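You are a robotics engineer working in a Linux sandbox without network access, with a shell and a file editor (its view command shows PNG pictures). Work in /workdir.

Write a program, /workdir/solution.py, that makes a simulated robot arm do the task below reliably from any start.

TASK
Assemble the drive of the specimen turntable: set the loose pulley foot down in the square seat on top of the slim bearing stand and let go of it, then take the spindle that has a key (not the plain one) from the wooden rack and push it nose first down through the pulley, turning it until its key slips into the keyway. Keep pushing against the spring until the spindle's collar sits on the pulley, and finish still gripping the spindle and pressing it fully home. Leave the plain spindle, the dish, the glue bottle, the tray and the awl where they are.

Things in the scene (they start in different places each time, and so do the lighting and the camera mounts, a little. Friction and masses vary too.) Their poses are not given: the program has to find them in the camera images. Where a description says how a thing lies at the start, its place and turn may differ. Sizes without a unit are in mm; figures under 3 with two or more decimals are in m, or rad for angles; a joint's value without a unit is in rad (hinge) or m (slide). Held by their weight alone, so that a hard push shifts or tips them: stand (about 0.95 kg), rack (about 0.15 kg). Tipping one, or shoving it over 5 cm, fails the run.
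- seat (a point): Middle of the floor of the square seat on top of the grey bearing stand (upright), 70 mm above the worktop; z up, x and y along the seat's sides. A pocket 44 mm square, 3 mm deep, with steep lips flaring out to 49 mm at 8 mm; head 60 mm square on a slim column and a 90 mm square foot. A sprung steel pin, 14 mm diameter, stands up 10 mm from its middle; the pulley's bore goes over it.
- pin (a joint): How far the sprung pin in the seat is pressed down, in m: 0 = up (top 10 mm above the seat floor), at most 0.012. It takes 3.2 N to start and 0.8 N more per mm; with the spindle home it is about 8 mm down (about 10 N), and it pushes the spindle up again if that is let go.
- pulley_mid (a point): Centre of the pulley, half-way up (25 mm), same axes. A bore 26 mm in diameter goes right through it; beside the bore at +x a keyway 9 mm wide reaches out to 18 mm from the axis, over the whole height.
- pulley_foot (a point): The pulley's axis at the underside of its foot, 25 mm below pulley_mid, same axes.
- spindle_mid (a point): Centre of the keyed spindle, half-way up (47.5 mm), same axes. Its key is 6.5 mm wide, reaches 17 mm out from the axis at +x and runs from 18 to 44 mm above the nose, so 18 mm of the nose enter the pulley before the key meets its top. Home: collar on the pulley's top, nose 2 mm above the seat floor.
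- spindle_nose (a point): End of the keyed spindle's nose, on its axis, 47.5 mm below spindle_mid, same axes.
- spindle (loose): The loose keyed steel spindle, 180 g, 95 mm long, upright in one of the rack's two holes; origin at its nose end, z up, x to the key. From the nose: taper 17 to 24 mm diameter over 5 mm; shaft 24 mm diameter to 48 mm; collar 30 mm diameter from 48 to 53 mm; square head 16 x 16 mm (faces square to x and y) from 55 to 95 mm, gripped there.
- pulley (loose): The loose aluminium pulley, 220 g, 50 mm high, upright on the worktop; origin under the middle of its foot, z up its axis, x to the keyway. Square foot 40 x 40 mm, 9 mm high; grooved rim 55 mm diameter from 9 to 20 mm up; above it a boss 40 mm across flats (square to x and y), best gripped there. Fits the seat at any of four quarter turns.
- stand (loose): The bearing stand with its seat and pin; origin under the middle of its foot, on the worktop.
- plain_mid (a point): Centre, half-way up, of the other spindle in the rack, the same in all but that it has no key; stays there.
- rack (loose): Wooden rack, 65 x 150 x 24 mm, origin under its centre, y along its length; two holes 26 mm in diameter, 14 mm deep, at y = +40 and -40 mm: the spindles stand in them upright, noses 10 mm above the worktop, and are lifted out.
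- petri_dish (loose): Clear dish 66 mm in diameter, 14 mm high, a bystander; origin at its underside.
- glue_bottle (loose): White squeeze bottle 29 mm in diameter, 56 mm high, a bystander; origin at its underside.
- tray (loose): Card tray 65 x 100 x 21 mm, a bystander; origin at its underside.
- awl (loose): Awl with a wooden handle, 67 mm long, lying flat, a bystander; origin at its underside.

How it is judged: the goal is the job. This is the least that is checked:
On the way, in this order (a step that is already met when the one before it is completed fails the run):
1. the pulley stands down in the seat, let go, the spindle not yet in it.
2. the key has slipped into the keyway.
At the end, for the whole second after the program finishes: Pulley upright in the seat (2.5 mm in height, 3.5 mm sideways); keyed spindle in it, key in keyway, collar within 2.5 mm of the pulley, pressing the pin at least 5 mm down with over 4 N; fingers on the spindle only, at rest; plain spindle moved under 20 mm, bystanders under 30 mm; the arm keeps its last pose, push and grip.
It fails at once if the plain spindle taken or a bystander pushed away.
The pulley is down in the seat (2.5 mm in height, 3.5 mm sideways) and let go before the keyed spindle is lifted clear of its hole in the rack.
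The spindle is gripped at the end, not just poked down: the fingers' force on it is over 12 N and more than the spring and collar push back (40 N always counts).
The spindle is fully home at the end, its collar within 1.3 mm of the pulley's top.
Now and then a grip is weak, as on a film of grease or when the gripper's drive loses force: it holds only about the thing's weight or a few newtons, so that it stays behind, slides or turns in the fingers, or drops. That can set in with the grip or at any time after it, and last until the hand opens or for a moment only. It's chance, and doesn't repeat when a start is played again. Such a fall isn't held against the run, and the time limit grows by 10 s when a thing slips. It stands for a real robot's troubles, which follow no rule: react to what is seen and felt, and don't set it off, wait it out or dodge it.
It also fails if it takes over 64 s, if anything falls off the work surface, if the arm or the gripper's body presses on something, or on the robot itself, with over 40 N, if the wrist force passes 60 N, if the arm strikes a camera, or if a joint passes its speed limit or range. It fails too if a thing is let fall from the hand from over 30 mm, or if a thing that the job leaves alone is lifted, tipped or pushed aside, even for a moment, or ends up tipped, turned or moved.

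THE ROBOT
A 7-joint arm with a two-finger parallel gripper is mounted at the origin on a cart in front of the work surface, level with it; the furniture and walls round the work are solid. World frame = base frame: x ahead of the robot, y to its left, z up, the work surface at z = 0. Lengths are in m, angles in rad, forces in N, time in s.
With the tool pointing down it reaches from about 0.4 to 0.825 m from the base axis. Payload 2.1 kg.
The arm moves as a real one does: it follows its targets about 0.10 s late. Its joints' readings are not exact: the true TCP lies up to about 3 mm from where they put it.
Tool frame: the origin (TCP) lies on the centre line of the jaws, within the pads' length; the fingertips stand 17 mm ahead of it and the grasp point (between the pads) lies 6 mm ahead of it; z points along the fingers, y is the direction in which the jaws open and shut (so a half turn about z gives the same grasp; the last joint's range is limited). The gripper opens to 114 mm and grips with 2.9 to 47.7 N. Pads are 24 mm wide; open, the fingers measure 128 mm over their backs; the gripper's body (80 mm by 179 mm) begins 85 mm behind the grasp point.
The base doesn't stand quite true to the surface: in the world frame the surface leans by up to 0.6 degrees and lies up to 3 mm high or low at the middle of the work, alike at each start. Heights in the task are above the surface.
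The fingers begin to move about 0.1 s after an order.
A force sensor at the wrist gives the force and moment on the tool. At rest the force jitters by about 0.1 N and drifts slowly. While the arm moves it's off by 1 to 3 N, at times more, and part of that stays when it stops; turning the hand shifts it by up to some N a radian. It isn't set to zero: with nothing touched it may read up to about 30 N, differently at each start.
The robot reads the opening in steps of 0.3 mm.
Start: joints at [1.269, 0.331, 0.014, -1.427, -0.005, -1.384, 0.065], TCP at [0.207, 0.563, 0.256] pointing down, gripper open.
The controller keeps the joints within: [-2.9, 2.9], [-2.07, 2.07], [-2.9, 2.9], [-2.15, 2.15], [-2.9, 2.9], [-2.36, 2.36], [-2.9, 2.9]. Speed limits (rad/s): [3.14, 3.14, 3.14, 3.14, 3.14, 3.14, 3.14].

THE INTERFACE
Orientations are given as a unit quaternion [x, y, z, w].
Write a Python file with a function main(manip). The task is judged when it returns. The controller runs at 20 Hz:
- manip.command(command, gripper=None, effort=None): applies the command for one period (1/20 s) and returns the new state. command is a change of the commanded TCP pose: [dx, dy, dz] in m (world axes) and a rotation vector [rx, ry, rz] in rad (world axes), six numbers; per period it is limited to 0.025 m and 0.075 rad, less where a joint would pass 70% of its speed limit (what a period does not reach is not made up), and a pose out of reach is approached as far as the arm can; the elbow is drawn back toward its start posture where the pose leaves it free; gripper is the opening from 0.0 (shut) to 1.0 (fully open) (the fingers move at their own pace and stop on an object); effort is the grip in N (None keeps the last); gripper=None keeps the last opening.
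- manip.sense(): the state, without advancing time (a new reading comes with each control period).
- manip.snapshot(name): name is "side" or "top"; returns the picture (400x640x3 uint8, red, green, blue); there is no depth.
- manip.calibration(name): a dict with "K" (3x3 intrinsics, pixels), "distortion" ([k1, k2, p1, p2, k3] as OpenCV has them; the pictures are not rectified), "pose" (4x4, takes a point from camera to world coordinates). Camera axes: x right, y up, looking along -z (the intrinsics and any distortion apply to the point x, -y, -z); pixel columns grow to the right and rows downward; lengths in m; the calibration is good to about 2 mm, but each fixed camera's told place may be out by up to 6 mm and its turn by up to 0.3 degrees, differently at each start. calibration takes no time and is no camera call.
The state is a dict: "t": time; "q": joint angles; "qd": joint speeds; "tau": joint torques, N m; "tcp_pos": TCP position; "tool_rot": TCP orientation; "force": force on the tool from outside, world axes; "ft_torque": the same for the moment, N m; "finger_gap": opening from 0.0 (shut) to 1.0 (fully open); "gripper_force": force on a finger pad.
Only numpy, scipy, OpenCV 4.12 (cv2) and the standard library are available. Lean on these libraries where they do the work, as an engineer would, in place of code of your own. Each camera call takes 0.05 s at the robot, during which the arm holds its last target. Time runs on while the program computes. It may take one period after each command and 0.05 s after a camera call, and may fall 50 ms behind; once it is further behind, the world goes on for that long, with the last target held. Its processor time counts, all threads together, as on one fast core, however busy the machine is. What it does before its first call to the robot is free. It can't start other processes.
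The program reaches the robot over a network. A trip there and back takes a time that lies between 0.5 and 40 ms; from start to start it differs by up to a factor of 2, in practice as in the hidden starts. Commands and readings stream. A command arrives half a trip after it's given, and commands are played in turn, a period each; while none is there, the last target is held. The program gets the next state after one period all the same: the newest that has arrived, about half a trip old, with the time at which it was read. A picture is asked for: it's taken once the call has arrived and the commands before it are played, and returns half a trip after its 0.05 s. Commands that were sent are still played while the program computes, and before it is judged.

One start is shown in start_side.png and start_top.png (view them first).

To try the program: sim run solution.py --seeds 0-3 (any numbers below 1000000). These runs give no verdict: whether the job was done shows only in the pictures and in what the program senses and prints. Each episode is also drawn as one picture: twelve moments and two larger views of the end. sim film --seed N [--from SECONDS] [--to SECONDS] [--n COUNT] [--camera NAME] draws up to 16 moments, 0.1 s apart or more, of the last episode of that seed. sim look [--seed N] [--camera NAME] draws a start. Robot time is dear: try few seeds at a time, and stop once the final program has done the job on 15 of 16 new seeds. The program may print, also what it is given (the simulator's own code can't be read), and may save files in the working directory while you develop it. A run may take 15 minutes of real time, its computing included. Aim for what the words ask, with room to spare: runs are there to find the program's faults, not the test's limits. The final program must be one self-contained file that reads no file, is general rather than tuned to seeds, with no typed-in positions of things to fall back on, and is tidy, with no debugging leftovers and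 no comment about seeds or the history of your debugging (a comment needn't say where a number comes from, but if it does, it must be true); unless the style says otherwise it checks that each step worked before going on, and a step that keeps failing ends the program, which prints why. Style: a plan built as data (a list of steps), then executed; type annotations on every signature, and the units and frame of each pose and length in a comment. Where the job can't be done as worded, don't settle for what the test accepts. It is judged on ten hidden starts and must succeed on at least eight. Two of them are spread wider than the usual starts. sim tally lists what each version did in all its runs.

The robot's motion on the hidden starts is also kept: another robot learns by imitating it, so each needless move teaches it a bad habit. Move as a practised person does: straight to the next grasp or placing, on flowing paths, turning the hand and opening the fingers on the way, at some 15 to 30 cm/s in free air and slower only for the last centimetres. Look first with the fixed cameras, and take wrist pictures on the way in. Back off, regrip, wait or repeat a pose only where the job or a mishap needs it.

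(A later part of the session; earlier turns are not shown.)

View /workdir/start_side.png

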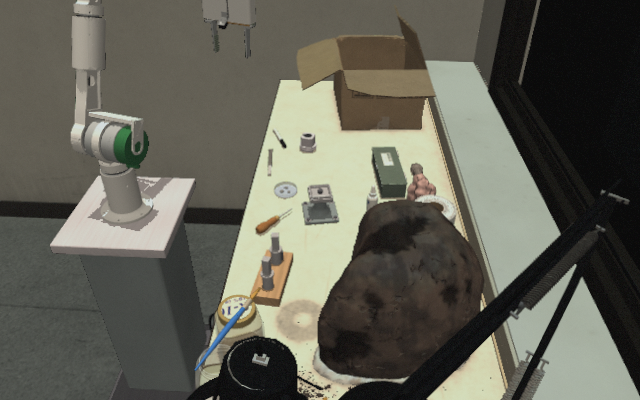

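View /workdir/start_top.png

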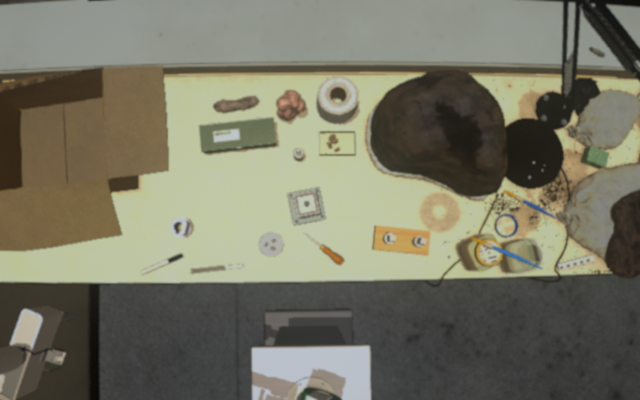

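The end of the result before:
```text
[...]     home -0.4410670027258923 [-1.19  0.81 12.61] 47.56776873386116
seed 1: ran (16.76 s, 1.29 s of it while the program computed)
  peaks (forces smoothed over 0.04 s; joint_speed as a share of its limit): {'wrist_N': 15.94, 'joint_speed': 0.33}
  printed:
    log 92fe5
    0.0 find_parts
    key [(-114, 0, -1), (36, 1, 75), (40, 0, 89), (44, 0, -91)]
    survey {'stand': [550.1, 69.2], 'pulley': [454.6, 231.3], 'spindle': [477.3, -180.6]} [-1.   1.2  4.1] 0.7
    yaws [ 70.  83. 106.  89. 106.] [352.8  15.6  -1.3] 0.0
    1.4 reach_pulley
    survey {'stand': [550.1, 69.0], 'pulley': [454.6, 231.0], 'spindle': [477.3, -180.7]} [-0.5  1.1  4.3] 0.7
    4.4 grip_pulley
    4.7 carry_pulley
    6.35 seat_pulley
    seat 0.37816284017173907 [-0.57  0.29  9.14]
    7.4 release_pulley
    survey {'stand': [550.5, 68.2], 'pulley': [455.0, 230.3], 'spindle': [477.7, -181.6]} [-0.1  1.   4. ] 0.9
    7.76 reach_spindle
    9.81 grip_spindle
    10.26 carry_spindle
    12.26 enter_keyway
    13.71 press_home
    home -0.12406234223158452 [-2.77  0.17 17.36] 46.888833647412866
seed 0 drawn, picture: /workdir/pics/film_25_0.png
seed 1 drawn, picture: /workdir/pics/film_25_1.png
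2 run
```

View /workdir/pics/film_25_0.png

```bash
cd /workdir; cat > lg.py <<'E'
import sys,pickle,numpy as np
from scipy.spatial.transform import Rotation as R
np.set_printoptions(precision=1,suppress=True,linewidth=200)
d=pickle.load(open(f'logs/r_{sys.argv[1]}.pkl','rb'));a,b=map(float,sys.argv[2:4]);n=int(sys.argv[4]) if len(sys.argv)>4 else 1
L=d['L'];f0=R.from_quat(L[0]['tool_rot']).inv().apply(L[0]['force']);c=np.zeros(3)
for i,s in enumerate(L):
    c=c+s['c'][:3];r=R.from_quat(s['tool_rot']);M=r.as_matrix()
    if a<=s['t']<=b and i%n==0: print(f"{s['t']:.2f}",s['tcp_pos']*1e3,(s['tcp_pos']-c-L[0]['tcp_pos'])*1e3,round(np.degrees(np.arctan2(M[1,0],M[0,0])),1),np.degrees(M[:2,2]),s['force']-r.apply(f0),f"{s['finger_gap']*114:.1f} {s['gripper_force']:.0f}")
E
python lg.py e67f6 2.7 16; sim tally | tail -2
```

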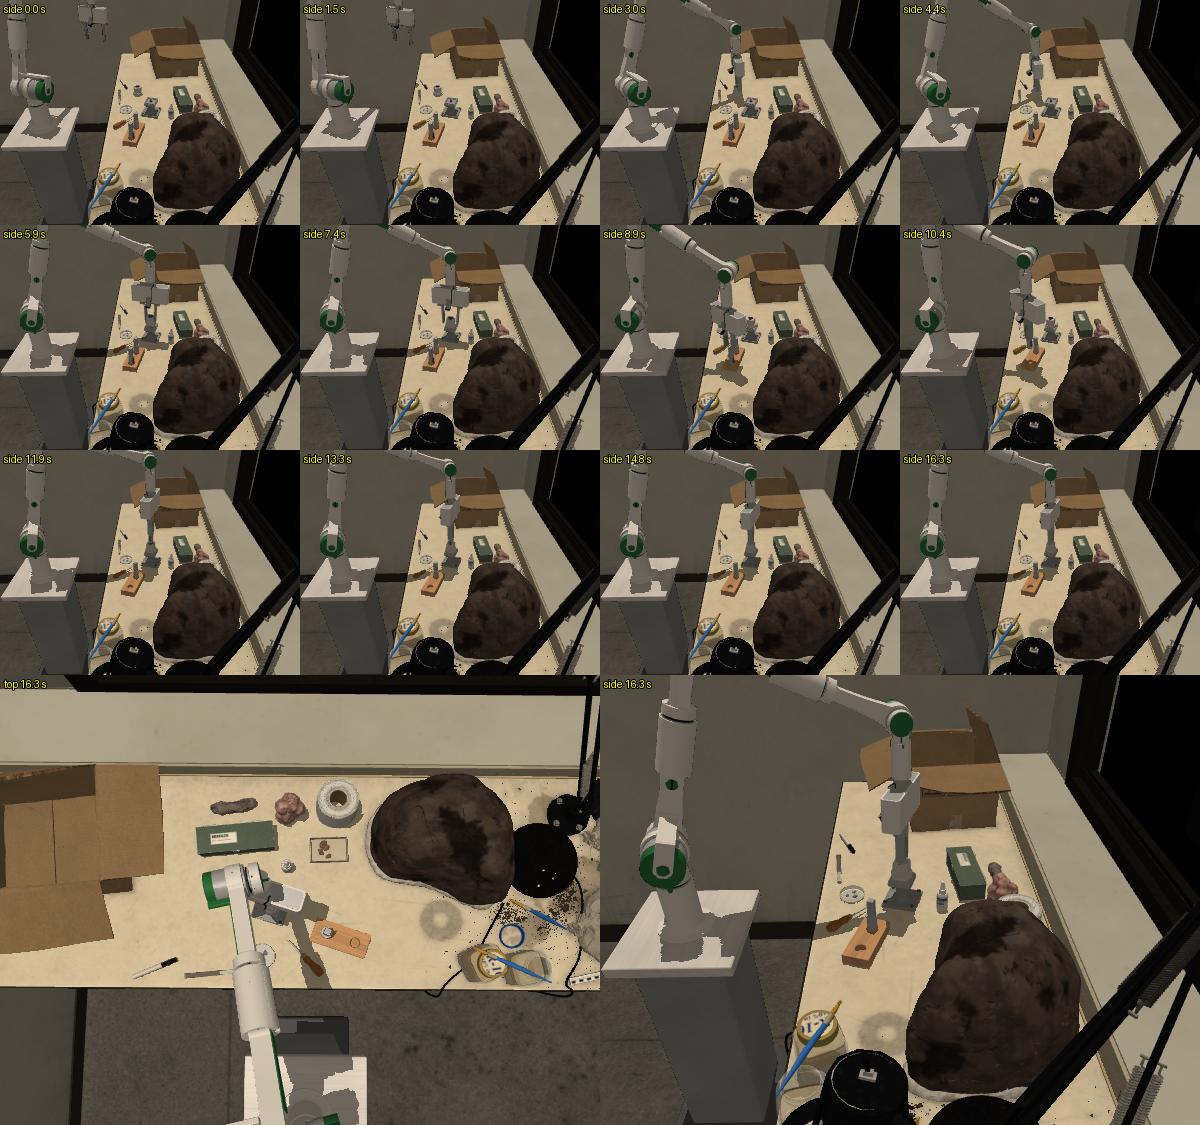

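```text
2.74 [470.7 288.5 108.7] [ 1.9 -1.  26.5] 13.4 [ 0.6 -0.1] [ 2.9  3.7 -2.3] 70.1 0
2.79 [472.9 286.   98. ] [ 3.8 -3.2 24.6] 12.9 [ 0.6 -0.1] [ 2.7  2.3 -1.5] 70.1 0
2.84 [474.  284.7  88.3] [ 4.9 -4.5 22.4] 12.6 [ 0.6 -0.1] [ 1.8  1.6 -0. ] 70.1 0
2.89 [474.3 284.4  79.7] [ 5.2 -4.9 20.1] 12.5 [ 0.6 -0.1] [1.9 0.7 0.5] 70.1 0
2.94 [474.3 284.5  72.4] [ 5.2 -4.8 17.7] 12.5 [ 0.6 -0.1] [ 2.9  3.  -0.4] 70.1 0
2.99 [474.2 284.8  66.3] [ 5.  -4.4 15.1] 12.6 [ 0.6 -0.1] [ 1.7  0.7 -0.1] 70.1 0
3.04 [473.7 285.6  61.4] [ 4.6 -3.7 12.4] 12.7 [ 0.5 -0.1] [1.8 2.2 0.8] 70.1 0
3.09 [473.2 286.4  57.6] [ 4.1 -2.8 10. ] 12.8 [ 0.5 -0.1] [2.  3.6 0.1] 70.1 0
3.14 [472.8 287.1  55.1] [ 3.7 -2.1  8. ] 13.0 [ 0.5 -0.1] [ 1.8  1.9 -0.2] 70.1 0
3.19 [472.5 287.6  53.6] [ 3.4 -1.6  6.6] 13.1 [ 0.4 -0.1] [1.8 1.6 0.1] 70.1 0
3.24 [472.4 288.   52.9] [ 3.2 -1.2  5.8] 13.1 [ 0.4 -0.2] [1.9 2.  0.2] 70.1 0
3.29 [472.3 288.3  52.5] [ 3.1 -0.9  5.5] 13.2 [ 0.4 -0.2] [1.8 2.1 0.2] 70.1 0
3.34 [472.1 288.5  52.1] [ 2.9 -0.7  5. ] 13.2 [ 0.4 -0.2] [ 1.8  1.9 -0. ] 70.1 0
3.50 [471.7 288.7  51.3] [ 2.6 -0.6  4.3] 13.3 [ 0.3 -0.2] [1.7 2.4 0.1] 70.1 0
3.55 [471.6 288.8  51.1] [ 5.1 -1.   8.5] 13.3 [ 0.3 -0.2] [2.  1.8 0.1] 70.1 0
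3.60 [470.8 289.4  49.7] [ 4.6 -0.7  8. ] 13.4 [ 0.3 -0.1] [ 1.5  2.4 -0.8] 70.1 0
3.65 [469.2 289.4  47.9] [ 3.6 -1.   7.7] 13.4 [ 0.1 -0.1] [ 1.4  2.  -0.6] 67.2 0
3.70 [468.4 289.6  46.4] [ 3.3 -1.2  7.7] 13.4 [ 0. -0.] [1.7 1.8 0.2] 61.7 0
3.75 [467.9 290.1  45. ] [ 3.2 -1.   7.1] 13.4 [0. 0.] [ 1.8  2.3 -0.4] 56.9 0
3.80 [467.7 290.6  43.7] [ 3.  -0.5  6.1] 13.4 [0.1 0.1] [2.3 1.9 0.2] 54.8 0
3.85 [467.2 290.8  43. ] [ 2.6 -0.3  5.3] 13.4 [0.  0.1] [2.1 1.9 0.1] 54.3 0
3.90 [467.  291.1  42.6] [ 2.4 -0.1  4.9] 13.4 [0.  0.1] [ 2.   1.7 -0.3] 54.0 0
3.95 [466.9 291.3  42.3] [2.2 0.1 4.6] 13.5 [0. 0.] [ 1.8  2.3 -0. ] 51.1 0
4.00 [466.7 291.4  42. ] [2.  0.3 4.3] 13.5 [-0.  0.] [1.3 2.5 0. ] 45.7 0
4.05 [466.3 290.9  41.8] [ 1.6 -0.2  4.1] 13.6 [-0.1 -0.1] [1.8 1.9 3.4] 39.9 46
4.10 [466.3 290.9  41.8] [ 1.6 -0.2  4.1] 13.6 [-0.1 -0.1] [1.5 2.4 4. ] 39.9 46
4.15 [466.3 290.9  41.8] [ 1.6 -0.2  3.9] 13.6 [-0.2 -0.1] [1.4 2.5 5. ] 39.9 46
4.20 [466.3 290.9  41.8] [ 1.6 -0.2  2.8] 13.6 [-0.2 -0.1] [1.5 2.6 3.5] 39.9 46
4.25 [466.3 290.9  41.8] [ 1.7 -0.2  0. ] 13.6 [-0.1 -0.1] [ 1.9  2.4 -0.5] 39.9 46
4.30 [466.5 290.9  42.4] [ 1.8 -0.2 -4.2] 13.5 [-0.1 -0. ] [ 2.3  2.1 -3.4] 39.9 46
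4.35 [465.7 290.1  44.9] [ 1.  -1.  -8.3] 13.5 [-0.2 -0.1] [ 2.7  1.9 -4.2] 39.9 46
4.40 [463.4 288.3  49.3] [ -1.2  -2.8 -12.3] 13.5 [-0.5 -0.3] [ 0.7  2.7 -3.8] 39.9 46
4.45 [461.8 286.9  56.4] [ -2.8  -4.2 -14.9] 13.4 [-0.8 -0.5] [ 1.2  2.1 -4.1] 39.9 46
4.50 [462.9 287.3  65.3] [ -1.7  -3.9 -16.5] 13.4 [-0.6 -0.4] [ 2.   2.2 -4. ] 39.9 46
4.55 [464.8 288.2  75.4] [  0.1  -2.9 -17.1] 13.4 [-0.3 -0.2] [ 3.3  3.7 -4.2] 39.9 46
4.60 [465.9 288.9  86.1] [  0.8  -1.2 -16.6] 13.4 [-0.2 -0.1] [ 3.3  3.1 -2.5] 39.9 46
4.65 [465.8 288.7  96.6] [ -0.5   1.7 -15.4] 13.6 [-0.2 -0.1] [ 2.8  1.9 -3. ] 39.9 46
4.70 [466.1 288.1 106.5] [ -2.    5.9 -13.3] 14.0 [-0.2 -0. ] [ 1.   1.4 -1.8] 39.9 46
4.75 [467.5 285.1 115.5] [ -3.1   9.3 -10.3] 15.1 [-0.1  0. ] [ 0.7  1.3 -0.9] 39.9 46
4.80 [469.7 280.1 122.9] [-4.  12.1 -6.9] 16.6 [-0.1  0. ] [ 0.9  1.9 -2.8] 39.9 46
4.85 [472.4 273.5 128.6] [-4.8 14.5 -3.4] 18.6 [-0.1  0.1] [ 1.8  1.3 -2.6] 39.9 46
4.90 [475.6 265.5 132.3] [-5.5 16.5 -0.4] 21.0 [-0.1  0.1] [ 2.2  1.2 -1.4] 39.9 46
4.95 [479.4 256.5 135. ] [-5.9 18.3  2.3] 23.8 [-0.1  0.1] [ 2.   2.5 -2.1] 39.9 46
5.00 [484.2 246.7 136.8] [-5.6 20.1  4. ] 26.8 [0.  0.1] [ 2.7  1.  -1.9] 39.9 46
5.05 [489.7 236.3 137.3] [-4.8 21.7  4.5] 30.2 [0.2 0.3] [ 1.7  1.7 -3.5] 39.9 46
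5.10 [494.  224.5 137.5] [-5.4 22.2  4.7] 33.7 [0.1 0.2] [-1.5  2.5 -4.7] 39.9 46
5.15 [498.4 212.1 137.3] [-5.8 22.2  4.6] 37.3 [0.1 0.2] [-3.   0.6 -5.1] 39.9 46
5.20 [503.3 199.5 137.3] [-5.8 22.2  4.5] 41.0 [0.1 0.2] [ 1.2 -0.8 -4.3] 39.9 46
5.25 [508.3 187.  137.3] [-5.5 21.8  4.5] 44.9 [0.1 0.3] [ 0.7 -2.  -1.2] 39.9 46
5.30 [513.3 174.6 137.2] [-5.1 21.2  4.5] 48.8 [0.1 0.3] [ 2.2  0.1 -3.3] 39.9 46
5.35 [517.6 162.1 137. ] [-5.2 19.8  4.3] 52.6 [0.1 0.3] [ 0.8  1.  -1.1] 39.9 46
5.40 [521.7 149.7 136.8] [-5.2 17.9  4.7] 55.9 [0.1 0.3] [-1.2  2.7 -4.9] 39.9 46
5.45 [525.4 137.5 136.7] [-5.1 15.1  5.9] 59.2 [0.1 0.4] [-0.7  0.7 -1.8] 39.9 46
5.50 [528.8 126.2 136.3] [-5.  12.1  7.4] 62.3 [0.  0.3] [-1.3 -1.1 -1.7] 39.9 46
5.55 [531.9 117.2 135.1] [-4.7 10.1  8.6] 65.0 [-0.   0.3] [0.  1.2 0. ] 39.9 46
5.60 [534.9 109.3 133.3] [-3.7  7.6  9.2] 67.4 [-0.   0.4] [-0.1  0.7 -1.4] 39.9 46
5.65 [537.8 102.6 131. ] [-2.3  4.8  9.2] 69.4 [0.1 0.4] [-0.8  0.  -1.5] 39.9 46
5.70 [540.1  97.4 128.9] [-0.8  1.6  8.8] 70.9 [0.1 0.4] [ 0.5 -0.6 -1.7] 39.9 46
5.75 [541.6  94.  127.1] [ 0.6 -1.7  8. ] 71.9 [0.1 0.4] [ 0.4 -0.9 -2.1] 39.9 46
5.80 [542.8  92.4 125.9] [ 1.8 -3.2  7.2] 72.4 [0.2 0.4] [ 0.6 -0.2 -2.4] 39.9 46
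5.85 [543.1  92.6 125.1] [ 2.1 -3.1  6.4] 72.7 [0.1 0.5] [ 0.2  0.1 -2.8] 39.9 46
5.90 [543.2  93.4 124.6] [ 2.2 -2.3  5.8] 72.9 [0.1 0.5] [ 0.2 -0.4 -2. ] 39.9 46
5.95 [543.2  94.1 124.2] [ 2.1 -1.5  5.5] 73.0 [0.1 0.5] [ 0.8  0.1 -2.2] 39.9 46
6.00 [543.   94.8 123.9] [ 2.  -0.9  6.1] 73.0 [0.1 0.5] [ 0.6  0.7 -2. ] 39.9 46
6.05 [543.1  95.4 123.5] [ 2.1 -0.2  6.5] 73.1 [0.1 0.5] [-0.1  0.3 -2.2] 39.9 46
6.10 [543.4  96.1 122.9] [2.4 0.5 6.8] 73.2 [0.1 0.5] [ 0.2  0.9 -2.3] 39.9 46
6.15 [543.9  96.7 122.2] [2.9 1.1 7. ] 73.2 [0.1 0.5] [-0.1  0.9 -2.3] 39.9 46
6.20 [544.4  96.7 121.5] [3.4 1.1 7.3] 73.2 [0.2 0.5] [ 0.1  0.2 -2.2] 39.9 46
6.25 [544.9  96.7 120.8] [3.9 1.1 7.5] 73.2 [0.2 0.5] [-0.1  0.1 -2.3] 39.9 46
6.30 [544.8  96.6 119.8] [3.8 0.9 7.4] 73.2 [0.2 0.5] [-0.5 -0.1 -2.3] 39.9 46
6.35 [544.5  96.3 118.6] [3.5 0.7 7.1] 73.2 [0.2 0.5] [-0.1  0.4 -2. ] 39.9 46
6.40 [544.3  96.1 117.5] [3.3 0.5 6.9] 73.2 [0.1 0.5] [-0.   0.3 -2.7] 39.9 46
6.45 [544.1  95.9 116.5] [3.1 0.2 6.7] 73.1 [0.1 0.5] [-0.   0.6 -2.5] 39.9 46
6.50 [544.   95.7 115.4] [3.  0.  6.6] 73.1 [0.1 0.5] [-0.6  0.3 -2.5] 39.9 46
6.55 [543.9  95.5 114.4] [ 2.9 -0.1  6.5] 73.1 [0.1 0.5] [-0.6 -0.2 -2.5] 39.9 46
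6.60 [543.8  95.4 113.5] [ 2.8 -0.2  6.4] 73.1 [0.1 0.5] [-0.2  0.1 -2.4] 39.9 46
6.65 [543.8  95.3 112.5] [ 2.8 -0.3  6.4] 73.1 [0.1 0.5] [ 0.4  0.3 -2.5] 39.9 46
6.70 [543.7  95.2 111.6] [ 2.7 -0.4  6.3] 73.1 [0.  0.5] [0.5 1.  1.6] 39.9 46
6.75 [543.8  95.2 111.6] [ 2.8 -0.4  7.2] 73.0 [0.  0.4] [0.  1.  2.3] 39.9 46
6.80 [543.8  95.2 111.5] [ 2.8 -0.4  7.2] 73.0 [0.  0.4] [-0.4  1.3  5.1] 39.9 46
6.85 [543.8  95.2 111.5] [ 2.8 -0.4  5.3] 73.0 [0.  0.4] [-0.2  1.2  5.5] 39.9 46
6.90 [543.8  95.2 111.5] [ 2.8 -0.4  5.1] 73.0 [0.  0.4] [-0.6  1.1  5.8] 39.9 46
6.95 [543.8  95.2 111.5] [ 2.8 -0.4  3.8] 73.1 [-0.   0.4] [-0.4  1.4  5.7] 39.9 46
7.10 [543.8  95.2 111.5] [ 2.8 -0.4  3.8] 73.1 [-0.   0.4] [-0.4  1.5  5.7] 39.9 46
7.15 [543.8  95.2 111.5] [ 2.8 -0.4  3.8] 73.1 [-0.   0.4] [-0.5  1.3  5.6] 39.9 46
7.20 [543.7  95.2 110.8] [ 2.7 -0.4  3.1] 73.1 [-0.   0.4] [-0.   0.8 -0.9] 42.8 0
7.25 [543.8  94.9 111.2] [ 2.8 -0.8  3.5] 73.0 [0.  0.4] [0.1 0.5 0.4] 48.2 0
7.30 [544.   94.9 110.9] [ 3.  -0.8  3. ] 73.0 [0.  0.4] [ 0.2  0.5 -0.5] 54.6 0
7.35 [543.9  94.8 111.1] [ 2.9 -0.9  1.8] 73.0 [0.  0.4] [1.  0.5 0.4] 61.2 0
7.40 [543.   94.7 111.1] [ 2.  -0.9 -1.1] 73.0 [-0.1  0.4] [0.1 0.5 0.3] 66.9 0
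7.45 [542.   94.5 112.2] [ 1.  -1.1 -4.5] 73.0 [-0.3  0.4] [ 0.2  1.1 -0.6] 68.9 0
7.50 [540.6  94.2 115.1] [-0.4 -1.4 -7.4] 73.0 [-0.5  0.3] [-0.1  0.7 -0.3] 69.5 0
7.55 [539.9  94.1 120.1] [-1.1 -1.5 -8.7] 73.0 [-0.6  0.3] [ 1.   0.8 -0.8] 69.8 0
7.60 [540.2  94.2 126.5] [-0.2 -0.2 -8.5] 73.0 [-0.5  0.3] [ 0.1  0.8 -1. ] 70.1 0
7.65 [541.5  94.3 133.3] [ 2.3  3.  -7.1] 73.0 [-0.3  0.4] [-1.1 -0.  -0.3] 70.1 0
7.70 [543.1  93.8 139.7] [ 5.9  7.2 -4.6] 72.8 [0.2 0.5] [ 1.4  1.7 -1.1] 70.1 0
7.75 [541.5  91.2 145.1] [ 6.9 10.8 -1.5] 72.5 [0.1 0.5] [-1.   1.4  0.9] 70.1 0
7.80 [540.   86.3 149.5] [ 8.5 13.4  2.2] 71.9 [0.2 0.5] [0.3 1.9 0.6] 70.1 0
7.85 [539.2  79.8 152.7] [11.4 15.5  5.3] 71.0 [0.5 0.5] [2.2 1.4 1.2] 70.1 0
7.90 [535.7  71.6 153.7] [11.9 17.   6.3] 69.9 [0.4 0.5] [0.3 2.6 1.6] 70.1 0
7.95 [531.   62.  153.6] [11.8 18.1  6.2] 68.7 [0.3 0.5] [-0.7  1.5  1. ] 70.1 0
8.00 [526.4  51.6 153.2] [11.9 19.   5.8] 67.4 [0.2 0.4] [-1.2  0.3 -0. ] 70.1 0
8.05 [521.6  40.5 152.9] [12.1 19.8  5.5] 66.0 [0.2 0.4] [-0.5  1.8 -1.4] 67.2 0
8.10 [516.5  28.7 152.7] [12.2 20.4  5.3] 64.5 [0.1 0.4] [0.3 1.  1. ] 61.7 0
8.15 [511.3  16.5 152.6] [12.3 20.8  5.2] 62.9 [0.1 0.4] [-1.8 -0.6 -0.4] 55.4 0
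8.20 [505.9   4.  152.5] [12.3 21.1  5.1] 61.3 [0.1 0.3] [-1.6  2.1  0.6] 48.8 0
8.25 [500.5  -8.7 152.4] [12.3 21.1  5. ] 59.6 [0.1 0.3] [ 1.  -0.2 -0.2] 43.1 0
8.30 [495.1 -21.5 152.4] [12.1 20.9  5. ] 58.0 [0.1 0.3] [1.6 0.2 0.2] 41.1 0
8.35 [489.7 -34.2 152.4] [11.9 20.5  5. ] 56.3 [0.1 0.3] [-1.3 -1.1  1.3] 40.5 0
8.40 [484.4 -46.7 152.3] [11.6 19.8  4.9] 54.7 [0.1 0.3] [0.5 0.4 2. ] 40.2 0
8.45 [479.2 -58.8 152.3] [11.1 18.8  4.9] 53.1 [0.1 0.3] [-1.8  0.7  0.6] 39.9 0
8.50 [474.3 -70.7 152.2] [10.6 17.4  5.3] 51.6 [0.1 0.3] [0.2 1.5 0.1] 39.9 0
8.55 [469.6 -82.3 152. ] [ 9.9 15.3  6.6] 50.1 [0.1 0.3] [ 1.1  0.2 -0.4] 39.9 0
8.60 [465.2 -93.  151.2] [ 9.  13.   8.7] 48.7 [0.1 0.2] [ 1.  -0.3 -0.6] 39.9 0
8.65 [ 461.3 -101.7  149.2] [ 8.2 11.6 11.3] 47.5 [0.1 0.3] [ 0.3 -1.9 -1.3] 39.9 0
8.70 [ 458.1 -109.4  146.5] [ 7.4  9.8 14.5] 46.5 [0.2 0.3] [ 0.3 -0.1  1.2] 39.9 0
8.75 [ 455.1 -116.1  142.2] [ 6.3  7.5 17.4] 45.6 [0.2 0.3] [2.2 1.6 1.2] 39.9 0
8.80 [ 452.6 -121.2  136.1] [ 4.9  5.  19.1] 44.9 [0.2 0.3] [ 1.4  1.5 -0.3] 39.9 0
8.85 [ 450.8 -124.9  128.8] [ 3.5  2.3 19.9] 44.5 [0.2 0.3] [-0.9  1.7 -1.1] 39.9 0
8.90 [ 449.7 -127.   121. ] [ 2.4  0.1 19.9] 44.2 [0.1 0.3] [ 0.7  0.  -0.3] 39.9 0
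8.95 [ 449.  -128.4  113.1] [ 1.7 -1.2 19.1] 44.0 [0.1 0.3] [-1.7 -0.2 -0.7] 39.9 0
9.00 [ 448.6 -128.9  105.6] [ 1.3 -1.8 17.5] 43.9 [0.1 0.3] [0.3 0.1 1.1] 39.9 0
9.05 [ 448.5 -128.9   98.9] [ 1.2 -1.8 15.2] 43.9 [0.1 0.3] [-0.5  0.5  0.3] 39.9 0
9.10 [ 448.6 -128.8   93.3] [ 1.3 -1.7 12.5] 43.9 [0.1 0.3] [-0.   1.1 -0.3] 39.9 0
9.15 [ 448.8 -128.6   89. ] [ 1.5 -1.5  9.7] 44.0 [0.1 0.3] [1.3 1.5 0.1] 39.9 0
9.20 [ 449.1 -128.4   86.2] [ 1.8 -1.2  7.4] 44.0 [0.1 0.2] [ 0.9  0.7 -0.5] 39.9 0
9.25 [ 449.4 -128.2   84.8] [ 2.1 -1.1  5.9] 44.0 [0.1 0.2] [0.6 1.4 0.2] 39.9 0
9.30 [ 449.7 -128.1   84.2] [ 2.4 -1.   5.3] 44.1 [0.1 0.2] [0.7 1.3 0. ] 39.9 0
9.35 [ 450.1 -128.    84. ] [ 2.8 -0.8  5.2] 44.1 [0.2 0.2] [1.1 1.5 0.1] 39.9 0
9.40 [ 450.4 -127.9   84. ] [ 3.1 -0.7  5.1] 44.1 [0.2 0.2] [0.5 1.4 0.4] 39.9 0
9.45 [ 450.6 -127.8   83.9] [ 3.3 -0.6  5. ] 44.1 [0.2 0.2] [0.7 1.5 0.2] 37.0 0
9.50 [ 450.6 -127.7   83.8] [ 3.3 -0.5  4.9] 44.1 [0.2 0.2] [ 0.5  1.4 -0.1] 31.6 0
9.55 [ 450.6 -127.6   83.7] [ 3.3 -0.5  4.8] 44.1 [0.2 0.2] [ 0.7  1.4 -0. ] 25.3 0
9.60 [ 450.8 -127.8   83.7] [ 3.5 -0.7  4.9] 44.2 [0.2 0.2] [1.5 0.7 1.2] 18.7 0
9.65 [ 450.5 -127.9   83.6] [ 3.2 -0.7  4.8] 44.1 [0.2 0.2] [0.7 1.1 1.8] 15.8 47
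9.70 [ 450.5 -127.9   83.6] [ 3.2 -0.7  4.8] 44.1 [0.2 0.2] [0.8 1.  1.7] 15.8 47
9.75 [ 450.5 -127.9   83.6] [ 3.2 -0.7  4.6] 44.1 [0.2 0.2] [0.7 0.8 1.9] 15.8 47
9.80 [ 450.5 -127.9   83.6] [ 3.2 -0.7  3.6] 44.1 [0.1 0.2] [1.  1.1 2. ] 15.8 47
9.85 [ 450.5 -127.8   83.6] [ 3.1 -0.7  1.2] 44.1 [0.1 0.2] [1.8 0.9 1.8] 15.8 47
9.90 [ 449.1 -127.5   83.8] [ 1.8 -0.4 -2.7] 44.0 [-0.1  0.3] [ 0.8  1.4 -2.8] 15.8 47
9.95 [ 446.6 -126.8   85.4] [-0.7  0.3 -7.3] 44.0 [-0.4  0.4] [ 0.3  1.9 -3.2] 15.8 47
10.00 [ 445.7 -126.7   89.3] [ -1.6   0.4 -11.2] 44.0 [-0.5  0.4] [ 0.6  2.7 -3.8] 15.8 47
10.05 [ 445.8 -127.1   96.1] [ -1.5   0.  -14. ] 44.0 [-0.5  0.4] [ 0.5  3.1 -3.1] 15.8 47
10.10 [ 446.3 -127.5  104.6] [ -1.   -0.4 -16.3] 43.9 [-0.4  0.3] [ 2.1  1.4 -2.5] 15.8 47
10.15 [ 446.5 -127.7  114.5] [ -0.8  -0.6 -18.2] 43.9 [-0.4  0.3] [ 0.9  3.3 -3.7] 15.8 47
10.20 [ 446.6 -127.9  125.5] [ -0.7  -0.8 -19.5] 43.9 [-0.4  0.3] [ 0.1  2.8 -3.3] 15.8 47
10.25 [ 446.7 -128.1  137.3] [ -0.7  -1.3 -19.9] 43.9 [-0.4  0.3] [-1.6  2.1 -2. ] 15.8 47
10.30 [ 447.  -128.2  149.5] [ -1.2  -3.2 -19.4] 43.8 [-0.3  0.3] [ 0.9  0.5 -1.1] 15.8 47
10.35 [ 447.4 -127.7  161.5] [ -2.3  -6.3 -18. ] 43.5 [-0.3  0.3] [ 0.6 -0.9 -2.9] 15.8 47
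10.40 [ 448.4 -125.8  172.9] [ -3.5  -9.5 -15.9] 42.8 [-0.3  0.3] [-0.4  1.7 -0.8] 15.8 47
10.45 [ 450.2 -122.1  183.2] [ -4.5 -12.5 -13.1] 41.8 [-0.3  0.2] [ 0.   2.2 -2.3] 15.8 47
10.50 [ 452.6 -116.9  192.1] [ -5.5 -15.1 -10. ] 40.4 [-0.2  0.2] [1.1 0.1 0.3] 15.8 47
10.55 [ 455.6 -110.2  199.3] [ -6.3 -17.4  -6.6] 38.5 [-0.2  0.2] [ 1.7  0.6 -0.2] 15.8 47
10.60 [ 459.1 -102.1  204.6] [ -7.  -19.4  -3.4] 36.3 [-0.2  0.2] [ 1.7  0.1 -1.1] 15.8 47
10.65 [463.1 -92.9 208.1] [ -7.6 -21.   -0.6] 33.8 [-0.2  0.2] [ 2.  -0.3 -0.1] 15.8 47
10.70 [467.3 -82.5 210.8] [ -8.3 -22.1   2. ] 31.1 [-0.1  0.2] [3.1 0.1 1.2] 15.8 47
10.75 [471.6 -71.7 212.3] [ -9.1 -23.3   3.4] 28.1 [-0.2  0.2] [ 0.9 -1.1  0.6] 15.8 47
10.80 [476.3 -60.1 212.7] [ -9.6 -24.2   3.8] 25.0 [-0.2  0.1] [-1.  -1.3 -1. ] 15.8 47
10.85 [481.4 -48.  212.8] [ -9.9 -24.8   4. ] 21.7 [-0.2  0.1] [ 0.3 -0.4 -3.5] 15.8 47
10.90 [486.8 -35.5 212.9] [-10.  -25.1   4. ] 18.3 [-0.2  0.1] [ 3.3  0.3 -2.4] 15.8 47
10.95 [492.3 -22.9 212.9] [ -9.8 -25.2   4. ] 14.7 [-0.2  0.1] [ 3.8  0.3 -2. ] 15.8 47
11.00 [498.1 -10.1 212.9] [ -9.3 -24.9   4. ] 11.0 [-0.1  0. ] [ 2.3  1.3 -2.8] 15.8 47
11.05 [503.6   2.6 212.9] [ -9.  -24.4   4. ] 7.7 [-0.1  0. ] [ 5.2  2.7 -1.6] 15.8 47
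11.10 [508.8  15.3 212.9] [ -8.7 -23.4   4. ] 4.3 [-0.2 -0. ] [ 2.5  0.  -2.9] 15.8 47
11.15 [513.9  27.9 212.9] [ -8.3 -21.8   4.1] 1.1 [-0.2 -0. ] [ 0.9  2.3 -2.9] 15.8 47
11.20 [518.8  40.4 212.8] [ -7.8 -19.5   4.7] -1.9 [-0.2  0. ] [ 0.2  5.  -3.1] 15.8 47
11.25 [523.5  51.2 212.5] [ -7.  -18.    5.8] -4.8 [-0.2 -0. ] [ 3.1  3.4 -0.9] 15.8 47
11.30 [527.7  61.  211.7] [ -6.2 -16.4   7. ] -7.6 [-0.2 -0.1] [ 1.7  0.6 -0.6] 15.8 47
11.35 [531.5  70.  210.2] [ -5.4 -14.3   7.9] -10.0 [-0.2 -0.1] [ 2.2  1.8 -1. ] 15.8 47
11.40 [534.4  77.9 208.1] [ -4.8 -12.    8.3] -12.1 [-0.3 -0.1] [ 3.3  1.5 -2.8] 15.8 47
11.45 [537.2  84.5 205.7] [-3.7 -9.4  8.1] -13.9 [-0.3 -0.1] [ 3.4  1.5 -3.8] 15.8 47
11.50 [539.3  89.7 203.3] [-2.6 -6.5  7.3] -15.3 [-0.3 -0.1] [ 3.3  2.1 -4.6] 15.8 47
11.55 [540.7  93.4 201.2] [-1.4 -3.4  6.1] -16.2 [-0.4 -0.2] [ 3.2  2.6 -2.3] 15.8 47
11.60 [541.5  95.4 199.8] [-0.7 -1.3  4.9] -16.7 [-0.4 -0.2] [ 2.8  2.6 -1.9] 15.8 47
11.65 [542.1  96.  199.2] [-0.1 -0.8  4.3] -16.9 [-0.4 -0.2] [ 3.4  2.3 -1.4] 15.8 47
11.70 [542.6  96.  199.1] [ 0.5 -0.8  4.3] -17.0 [-0.3 -0.2] [ 3.1  1.6 -1.8] 15.8 47
11.75 [543.1  96.3 199.3] [ 0.9 -0.5  4.4] -17.1 [-0.3 -0.1] [ 3.5  1.3 -1.7] 15.8 47
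11.80 [543.5  96.6 199.4] [ 1.3 -0.2  5.7] -17.0 [-0.2 -0.1] [ 3.3  2.1 -1.6] 15.8 47
11.85 [543.9  96.9 199.2] [1.7 0.1 6.5] -17.0 [-0.2 -0.1] [ 2.9  1.6 -1.6] 15.8 47
11.90 [544.6  97.3 198.7] [2.4 0.5 7.2] -17.0 [-0.1 -0.1] [ 3.7  1.9 -2. ] 15.8 47
11.95 [545.4  97.3 198.3] [3.2 0.5 7.8] -17.0 [-0.  -0.1] [ 4.2  1.8 -2.2] 15.8 47
12.00 [546.2  97.3 197.7] [4.  0.6 8.4] -17.0 [ 0.1 -0.1] [ 3.5  1.7 -2.1] 15.8 47
12.05 [546.5  97.3 196.8] [4.3 0.5 8.5] -17.0 [ 0.1 -0.1] [ 3.2  2.3 -2.4] 15.8 47
12.10 [546.2  97.1 195.4] [4.  0.3 8.2] -17.0 [ 0.1 -0.1] [ 3.1  2.1 -2.2] 15.8 47
12.15 [545.9  96.9 193.9] [3.7 0.1 7.9] -17.0 [ 0.  -0.1] [ 3.9  2.  -2. ] 15.8 47
12.20 [545.7  96.7 192.5] [ 3.5 -0.1  7.5] -17.0 [-0.  -0.1] [ 3.4  1.8 -1.3] 15.8 47
12.25 [545.5  96.6 191.2] [ 3.3 -0.2  7.3] -17.0 [-0.1 -0.1] [ 3.2  2.9 -1.7] 15.8 47
12.30 [545.3  96.5 189.9] [ 3.1 -0.3  7.1] -17.0 [-0.1 -0.1] [ 2.8  2.6 -2. ] 15.8 47
12.35 [545.   96.4 188.6] [ 2.8 -0.3  7. ] -17.0 [-0.1 -0.1] [ 3.3  2.8 -1.8] 15.8 47
12.40 [545.   96.4 187.4] [ 2.8 -0.4  6.8] -17.0 [-0.1 -0.1] [ 2.4  2.6 -2.1] 15.8 47
12.45 [545.   96.5 186.2] [ 2.8 -0.3  6.8] -17.0 [-0.1 -0.1] [ 2.4  2.5 -1.3] 15.8 47
12.50 [544.9  96.4 185.1] [ 2.8 -0.4  6.7] -16.9 [-0.1 -0.1] [ 3.4  2.9 -1.8] 15.8 47
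12.55 [544.9  96.4 183.9] [ 2.7 -0.4  6.7] -16.9 [-0.1 -0.1] [ 3.2  2.9 -1.3] 15.8 47
12.60 [544.8  96.4 182.8] [ 2.7 -0.4  6.7] -16.9 [-0.1 -0.1] [ 3.6  3.  -1.4] 15.8 47
12.65 [544.8  96.4 181.7] [ 2.6 -0.4  6.6] -16.9 [-0.1 -0.1] [ 3.3  2.6 -1.5] 15.8 47
12.70 [544.8  96.4 180.6] [ 2.6 -0.4  6.6] -16.9 [-0.1 -0.1] [ 3.   1.9 -1.8] 15.8 47
12.75 [544.8  96.4 179.5] [ 2.6 -0.4  6.6] -16.9 [-0.1 -0.1] [ 2.5  2.3 -1.2] 15.8 47
12.80 [544.8  96.3 178.4] [ 2.6 -0.4  6.6] -16.9 [-0.1 -0.1] [ 3.   2.8 -1.7] 15.8 47
12.85 [544.8  96.3 177.2] [ 2.6 -0.4  6.6] -16.9 [-0.1 -0.1] [ 2.8  2.4 -1.6] 15.8 47
12.90 [544.8  96.3 176.1] [ 2.6 -0.4  6.6] -17.0 [-0.1 -0.1] [ 3.   2.4 -1.9] 15.8 47
12.95 [544.7  96.3 175. ] [ 2.6 -0.4  6.6] -17.0 [-0.1 -0.1] [ 3.   1.8 -1.4] 15.8 47
13.00 [544.7  96.3 173.9] [ 2.6 -0.4  6.6] -17.0 [-0.1 -0.1] [ 3.3  1.9 -1.6] 15.8 47
13.05 [544.7  96.3 172.8] [ 2.6 -0.4  6.6] -17.0 [-0.1 -0.1] [ 3.3  2.1 -1.5] 15.8 47
13.10 [544.7  96.3 171.7] [ 2.6 -0.4  6.6] -17.0 [-0.1 -0.1] [ 3.4  3.  -2. ] 15.8 47
13.15 [544.7  96.3 170.6] [ 2.6 -0.4  6.6] -17.0 [-0.1 -0.1] [ 3.6  2.2 -1.8] 15.8 47
13.20 [544.7  96.3 169.5] [ 2.6 -0.4  7.2] -17.0 [-0.1 -0.1] [ 2.9  2.5 -1.2] 15.8 47
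13.25 [544.8  96.4 168.2] [ 2.6 -0.4  7.6] -17.0 [-0.1 -0.1] [ 3.   2.6 -1.7] 15.8 47
13.30 [544.8  96.4 166.5] [ 2.6 -0.4  7.7] -17.0 [-0.1 -0.1] [ 3.6  2.1 -2.3] 15.8 47
13.35 [544.7  96.3 164.8] [ 2.6 -0.4  7.7] -17.0 [-0.1 -0.1] [ 3.4  2.4 -1.3] 15.8 47
13.40 [544.7  96.3 163. ] [ 2.5 -0.4  7.7] -17.0 [-0.1 -0.1] [ 3.1  2.6 -1.8] 15.8 47
13.45 [544.7  96.3 161.2] [ 2.5 -0.4  7.7] -17.0 [-0.1 -0.1] [ 2.6  3.4 -0.8] 15.8 47
13.50 [544.7  96.3 159.5] [ 2.5 -0.4  7.5] -17.0 [-0.1 -0.1] [ 2.6  2.9 -1.9] 15.8 47
13.55 [544.7  96.3 157.8] [ 2.5 -0.5  7.2] -17.0 [-0.2 -0.1] [ 2.8  3.1 -1.8] 15.8 47
13.60 [544.7  96.3 156.3] [ 2.5 -0.5  6.8] -17.0 [-0.2 -0.1] [ 3.   2.5 -2.3] 15.8 47
13.65 [544.7  96.3 155. ] [ 2.5 -0.5  6.5] -17.0 [-0.2 -0.1] [ 2.7  2.3 -2.2] 15.8 47
13.70 [544.7  96.3 154.4] [ 2.5 -0.5  6.8] -16.9 [-0.2 -0.1] [3.1 2.6 1.5] 15.8 47
13.75 [544.7  96.3 154. ] [ 2.5 -0.5  7.1] -16.9 [-0.2 -0.1] [3.  2.8 2. ] 15.8 47
13.80 [544.7  96.3 153.3] [ 2.5 -0.5  7.1] -16.9 [-0.2 -0.1] [2.8 2.3 2.7] 15.8 47
13.85 [544.7  96.3 152.7] [ 2.5 -0.5  7. ] -16.9 [-0.2 -0.1] [2.7 2.9 3.1] 15.8 47
13.90 [544.7  96.3 152.1] [ 2.5 -0.5  6.9] -16.9 [-0.2 -0.1] [2.5 2.8 3.7] 15.8 47
13.95 [544.7  96.3 151.5] [ 2.5 -0.5  6.8] -16.9 [-0.2 -0.1] [2.1 3.  4.1] 15.8 47
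14.00 [544.7  96.3 150.9] [ 2.5 -0.5  6.8] -16.9 [-0.2 -0.1] [2.7 3.4 4.8] 15.8 47
14.05 [544.7  96.3 150.4] [ 2.5 -0.5  6.7] -16.9 [-0.2 -0.1] [2.5 3.4 4.7] 15.8 47
14.10 [544.7  96.3 149.8] [ 2.6 -0.5  6.6] -16.9 [-0.2 -0.1] [2.4 3.3 5.8] 15.8 47
14.15 [544.7  96.3 149.2] [ 2.6 -0.6  6.5] -16.9 [-0.1 -0.1] [2.4 3.7 5.6] 15.8 47
14.20 [544.7  96.3 148.7] [ 2.6 -0.6  6.5] -16.9 [-0.1 -0.1] [2.6 3.1 6. ] 15.8 47
14.25 [544.7  96.3 148.3] [ 2.6 -0.6  6.6] -16.9 [-0.1 -0.1] [2.4 2.9 6.4] 15.8 47
14.30 [544.7  96.3 147.9] [ 2.6 -0.6  6.7] -16.9 [-0.1 -0.1] [2.4 3.2 6.8] 15.8 47
14.35 [544.7  96.3 147.5] [ 2.6 -0.6  6.8] -16.9 [-0.1 -0.1] [2.3 2.9 7. ] 15.8 47
14.40 [544.7  96.3 147.1] [ 2.6 -0.6  6.9] -16.9 [-0.1 -0.1] [2.5 2.4 7.2] 15.8 47
14.45 [544.7  96.3 146.8] [ 2.7 -0.6  7.2] -16.9 [-0.1 -0.1] [1.8 2.7 9. ] 15.8 47
14.50 [544.7  96.3 146.8] [ 2.7 -0.6  7.6] -16.9 [-0.1 -0.1] [ 1.4  2.9 10.8] 15.8 47
14.55 [544.8  96.3 146.8] [ 2.7 -0.7  7.9] -16.9 [-0.1 -0.1] [ 0.9  2.8 12. ] 15.8 47
14.60 [544.8  96.3 146.7] [ 2.8 -0.7  8.1] -16.9 [-0.1 -0.1] [ 0.6  2.9 13.2] 15.8 47
14.65 [544.9  96.3 146.7] [ 3.  -0.8  8.2] -16.9 [-0.1 -0.1] [ 0.3  2.5 14. ] 15.8 47
14.70 [544.9  96.3 146.7] [ 3.2 -0.8  8.3] -16.8 [-0.1 -0.2] [ 0.3  2.6 14.8] 15.8 47
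14.75 [545.   96.3 146.6] [ 3.4 -0.9  8.3] -16.8 [-0.1 -0.2] [-0.1  2.5 15.1] 15.8 48
14.80 [545.1  96.2 146.6] [ 3.7 -1.   8.3] -16.7 [-0.1 -0.2] [ 0.1  2.6 16. ] 15.8 48
14.85 [545.1  96.2 146.6] [ 3.8 -1.   5.3] -16.7 [-0.1 -0.2] [ 0.1  2.5 16.5] 15.8 48
14.90 [545.   96.3 146.7] [ 3.9 -1.   5.3] -16.7 [-0.  -0.2] [ 1.   2.4 12.7] 15.8 48
14.95 [545.   96.3 146.7] [ 4.  -1.   5.4] -16.8 [-0.  -0.2] [ 2.   2.6 11. ] 15.8 48
15.00 [545.   96.3 146.7] [ 4.1 -1.   5.6] -16.8 [-0.1 -0.2] [ 2.3  2.6 11. ] 15.8 48
version 5, trial.py: 2 runs, on seeds 0-1; peak wrist force 16 N, highest fall 0 mm, largest shift of a thing to be left alone 9 mm
The program as it stands hasn't run.
```

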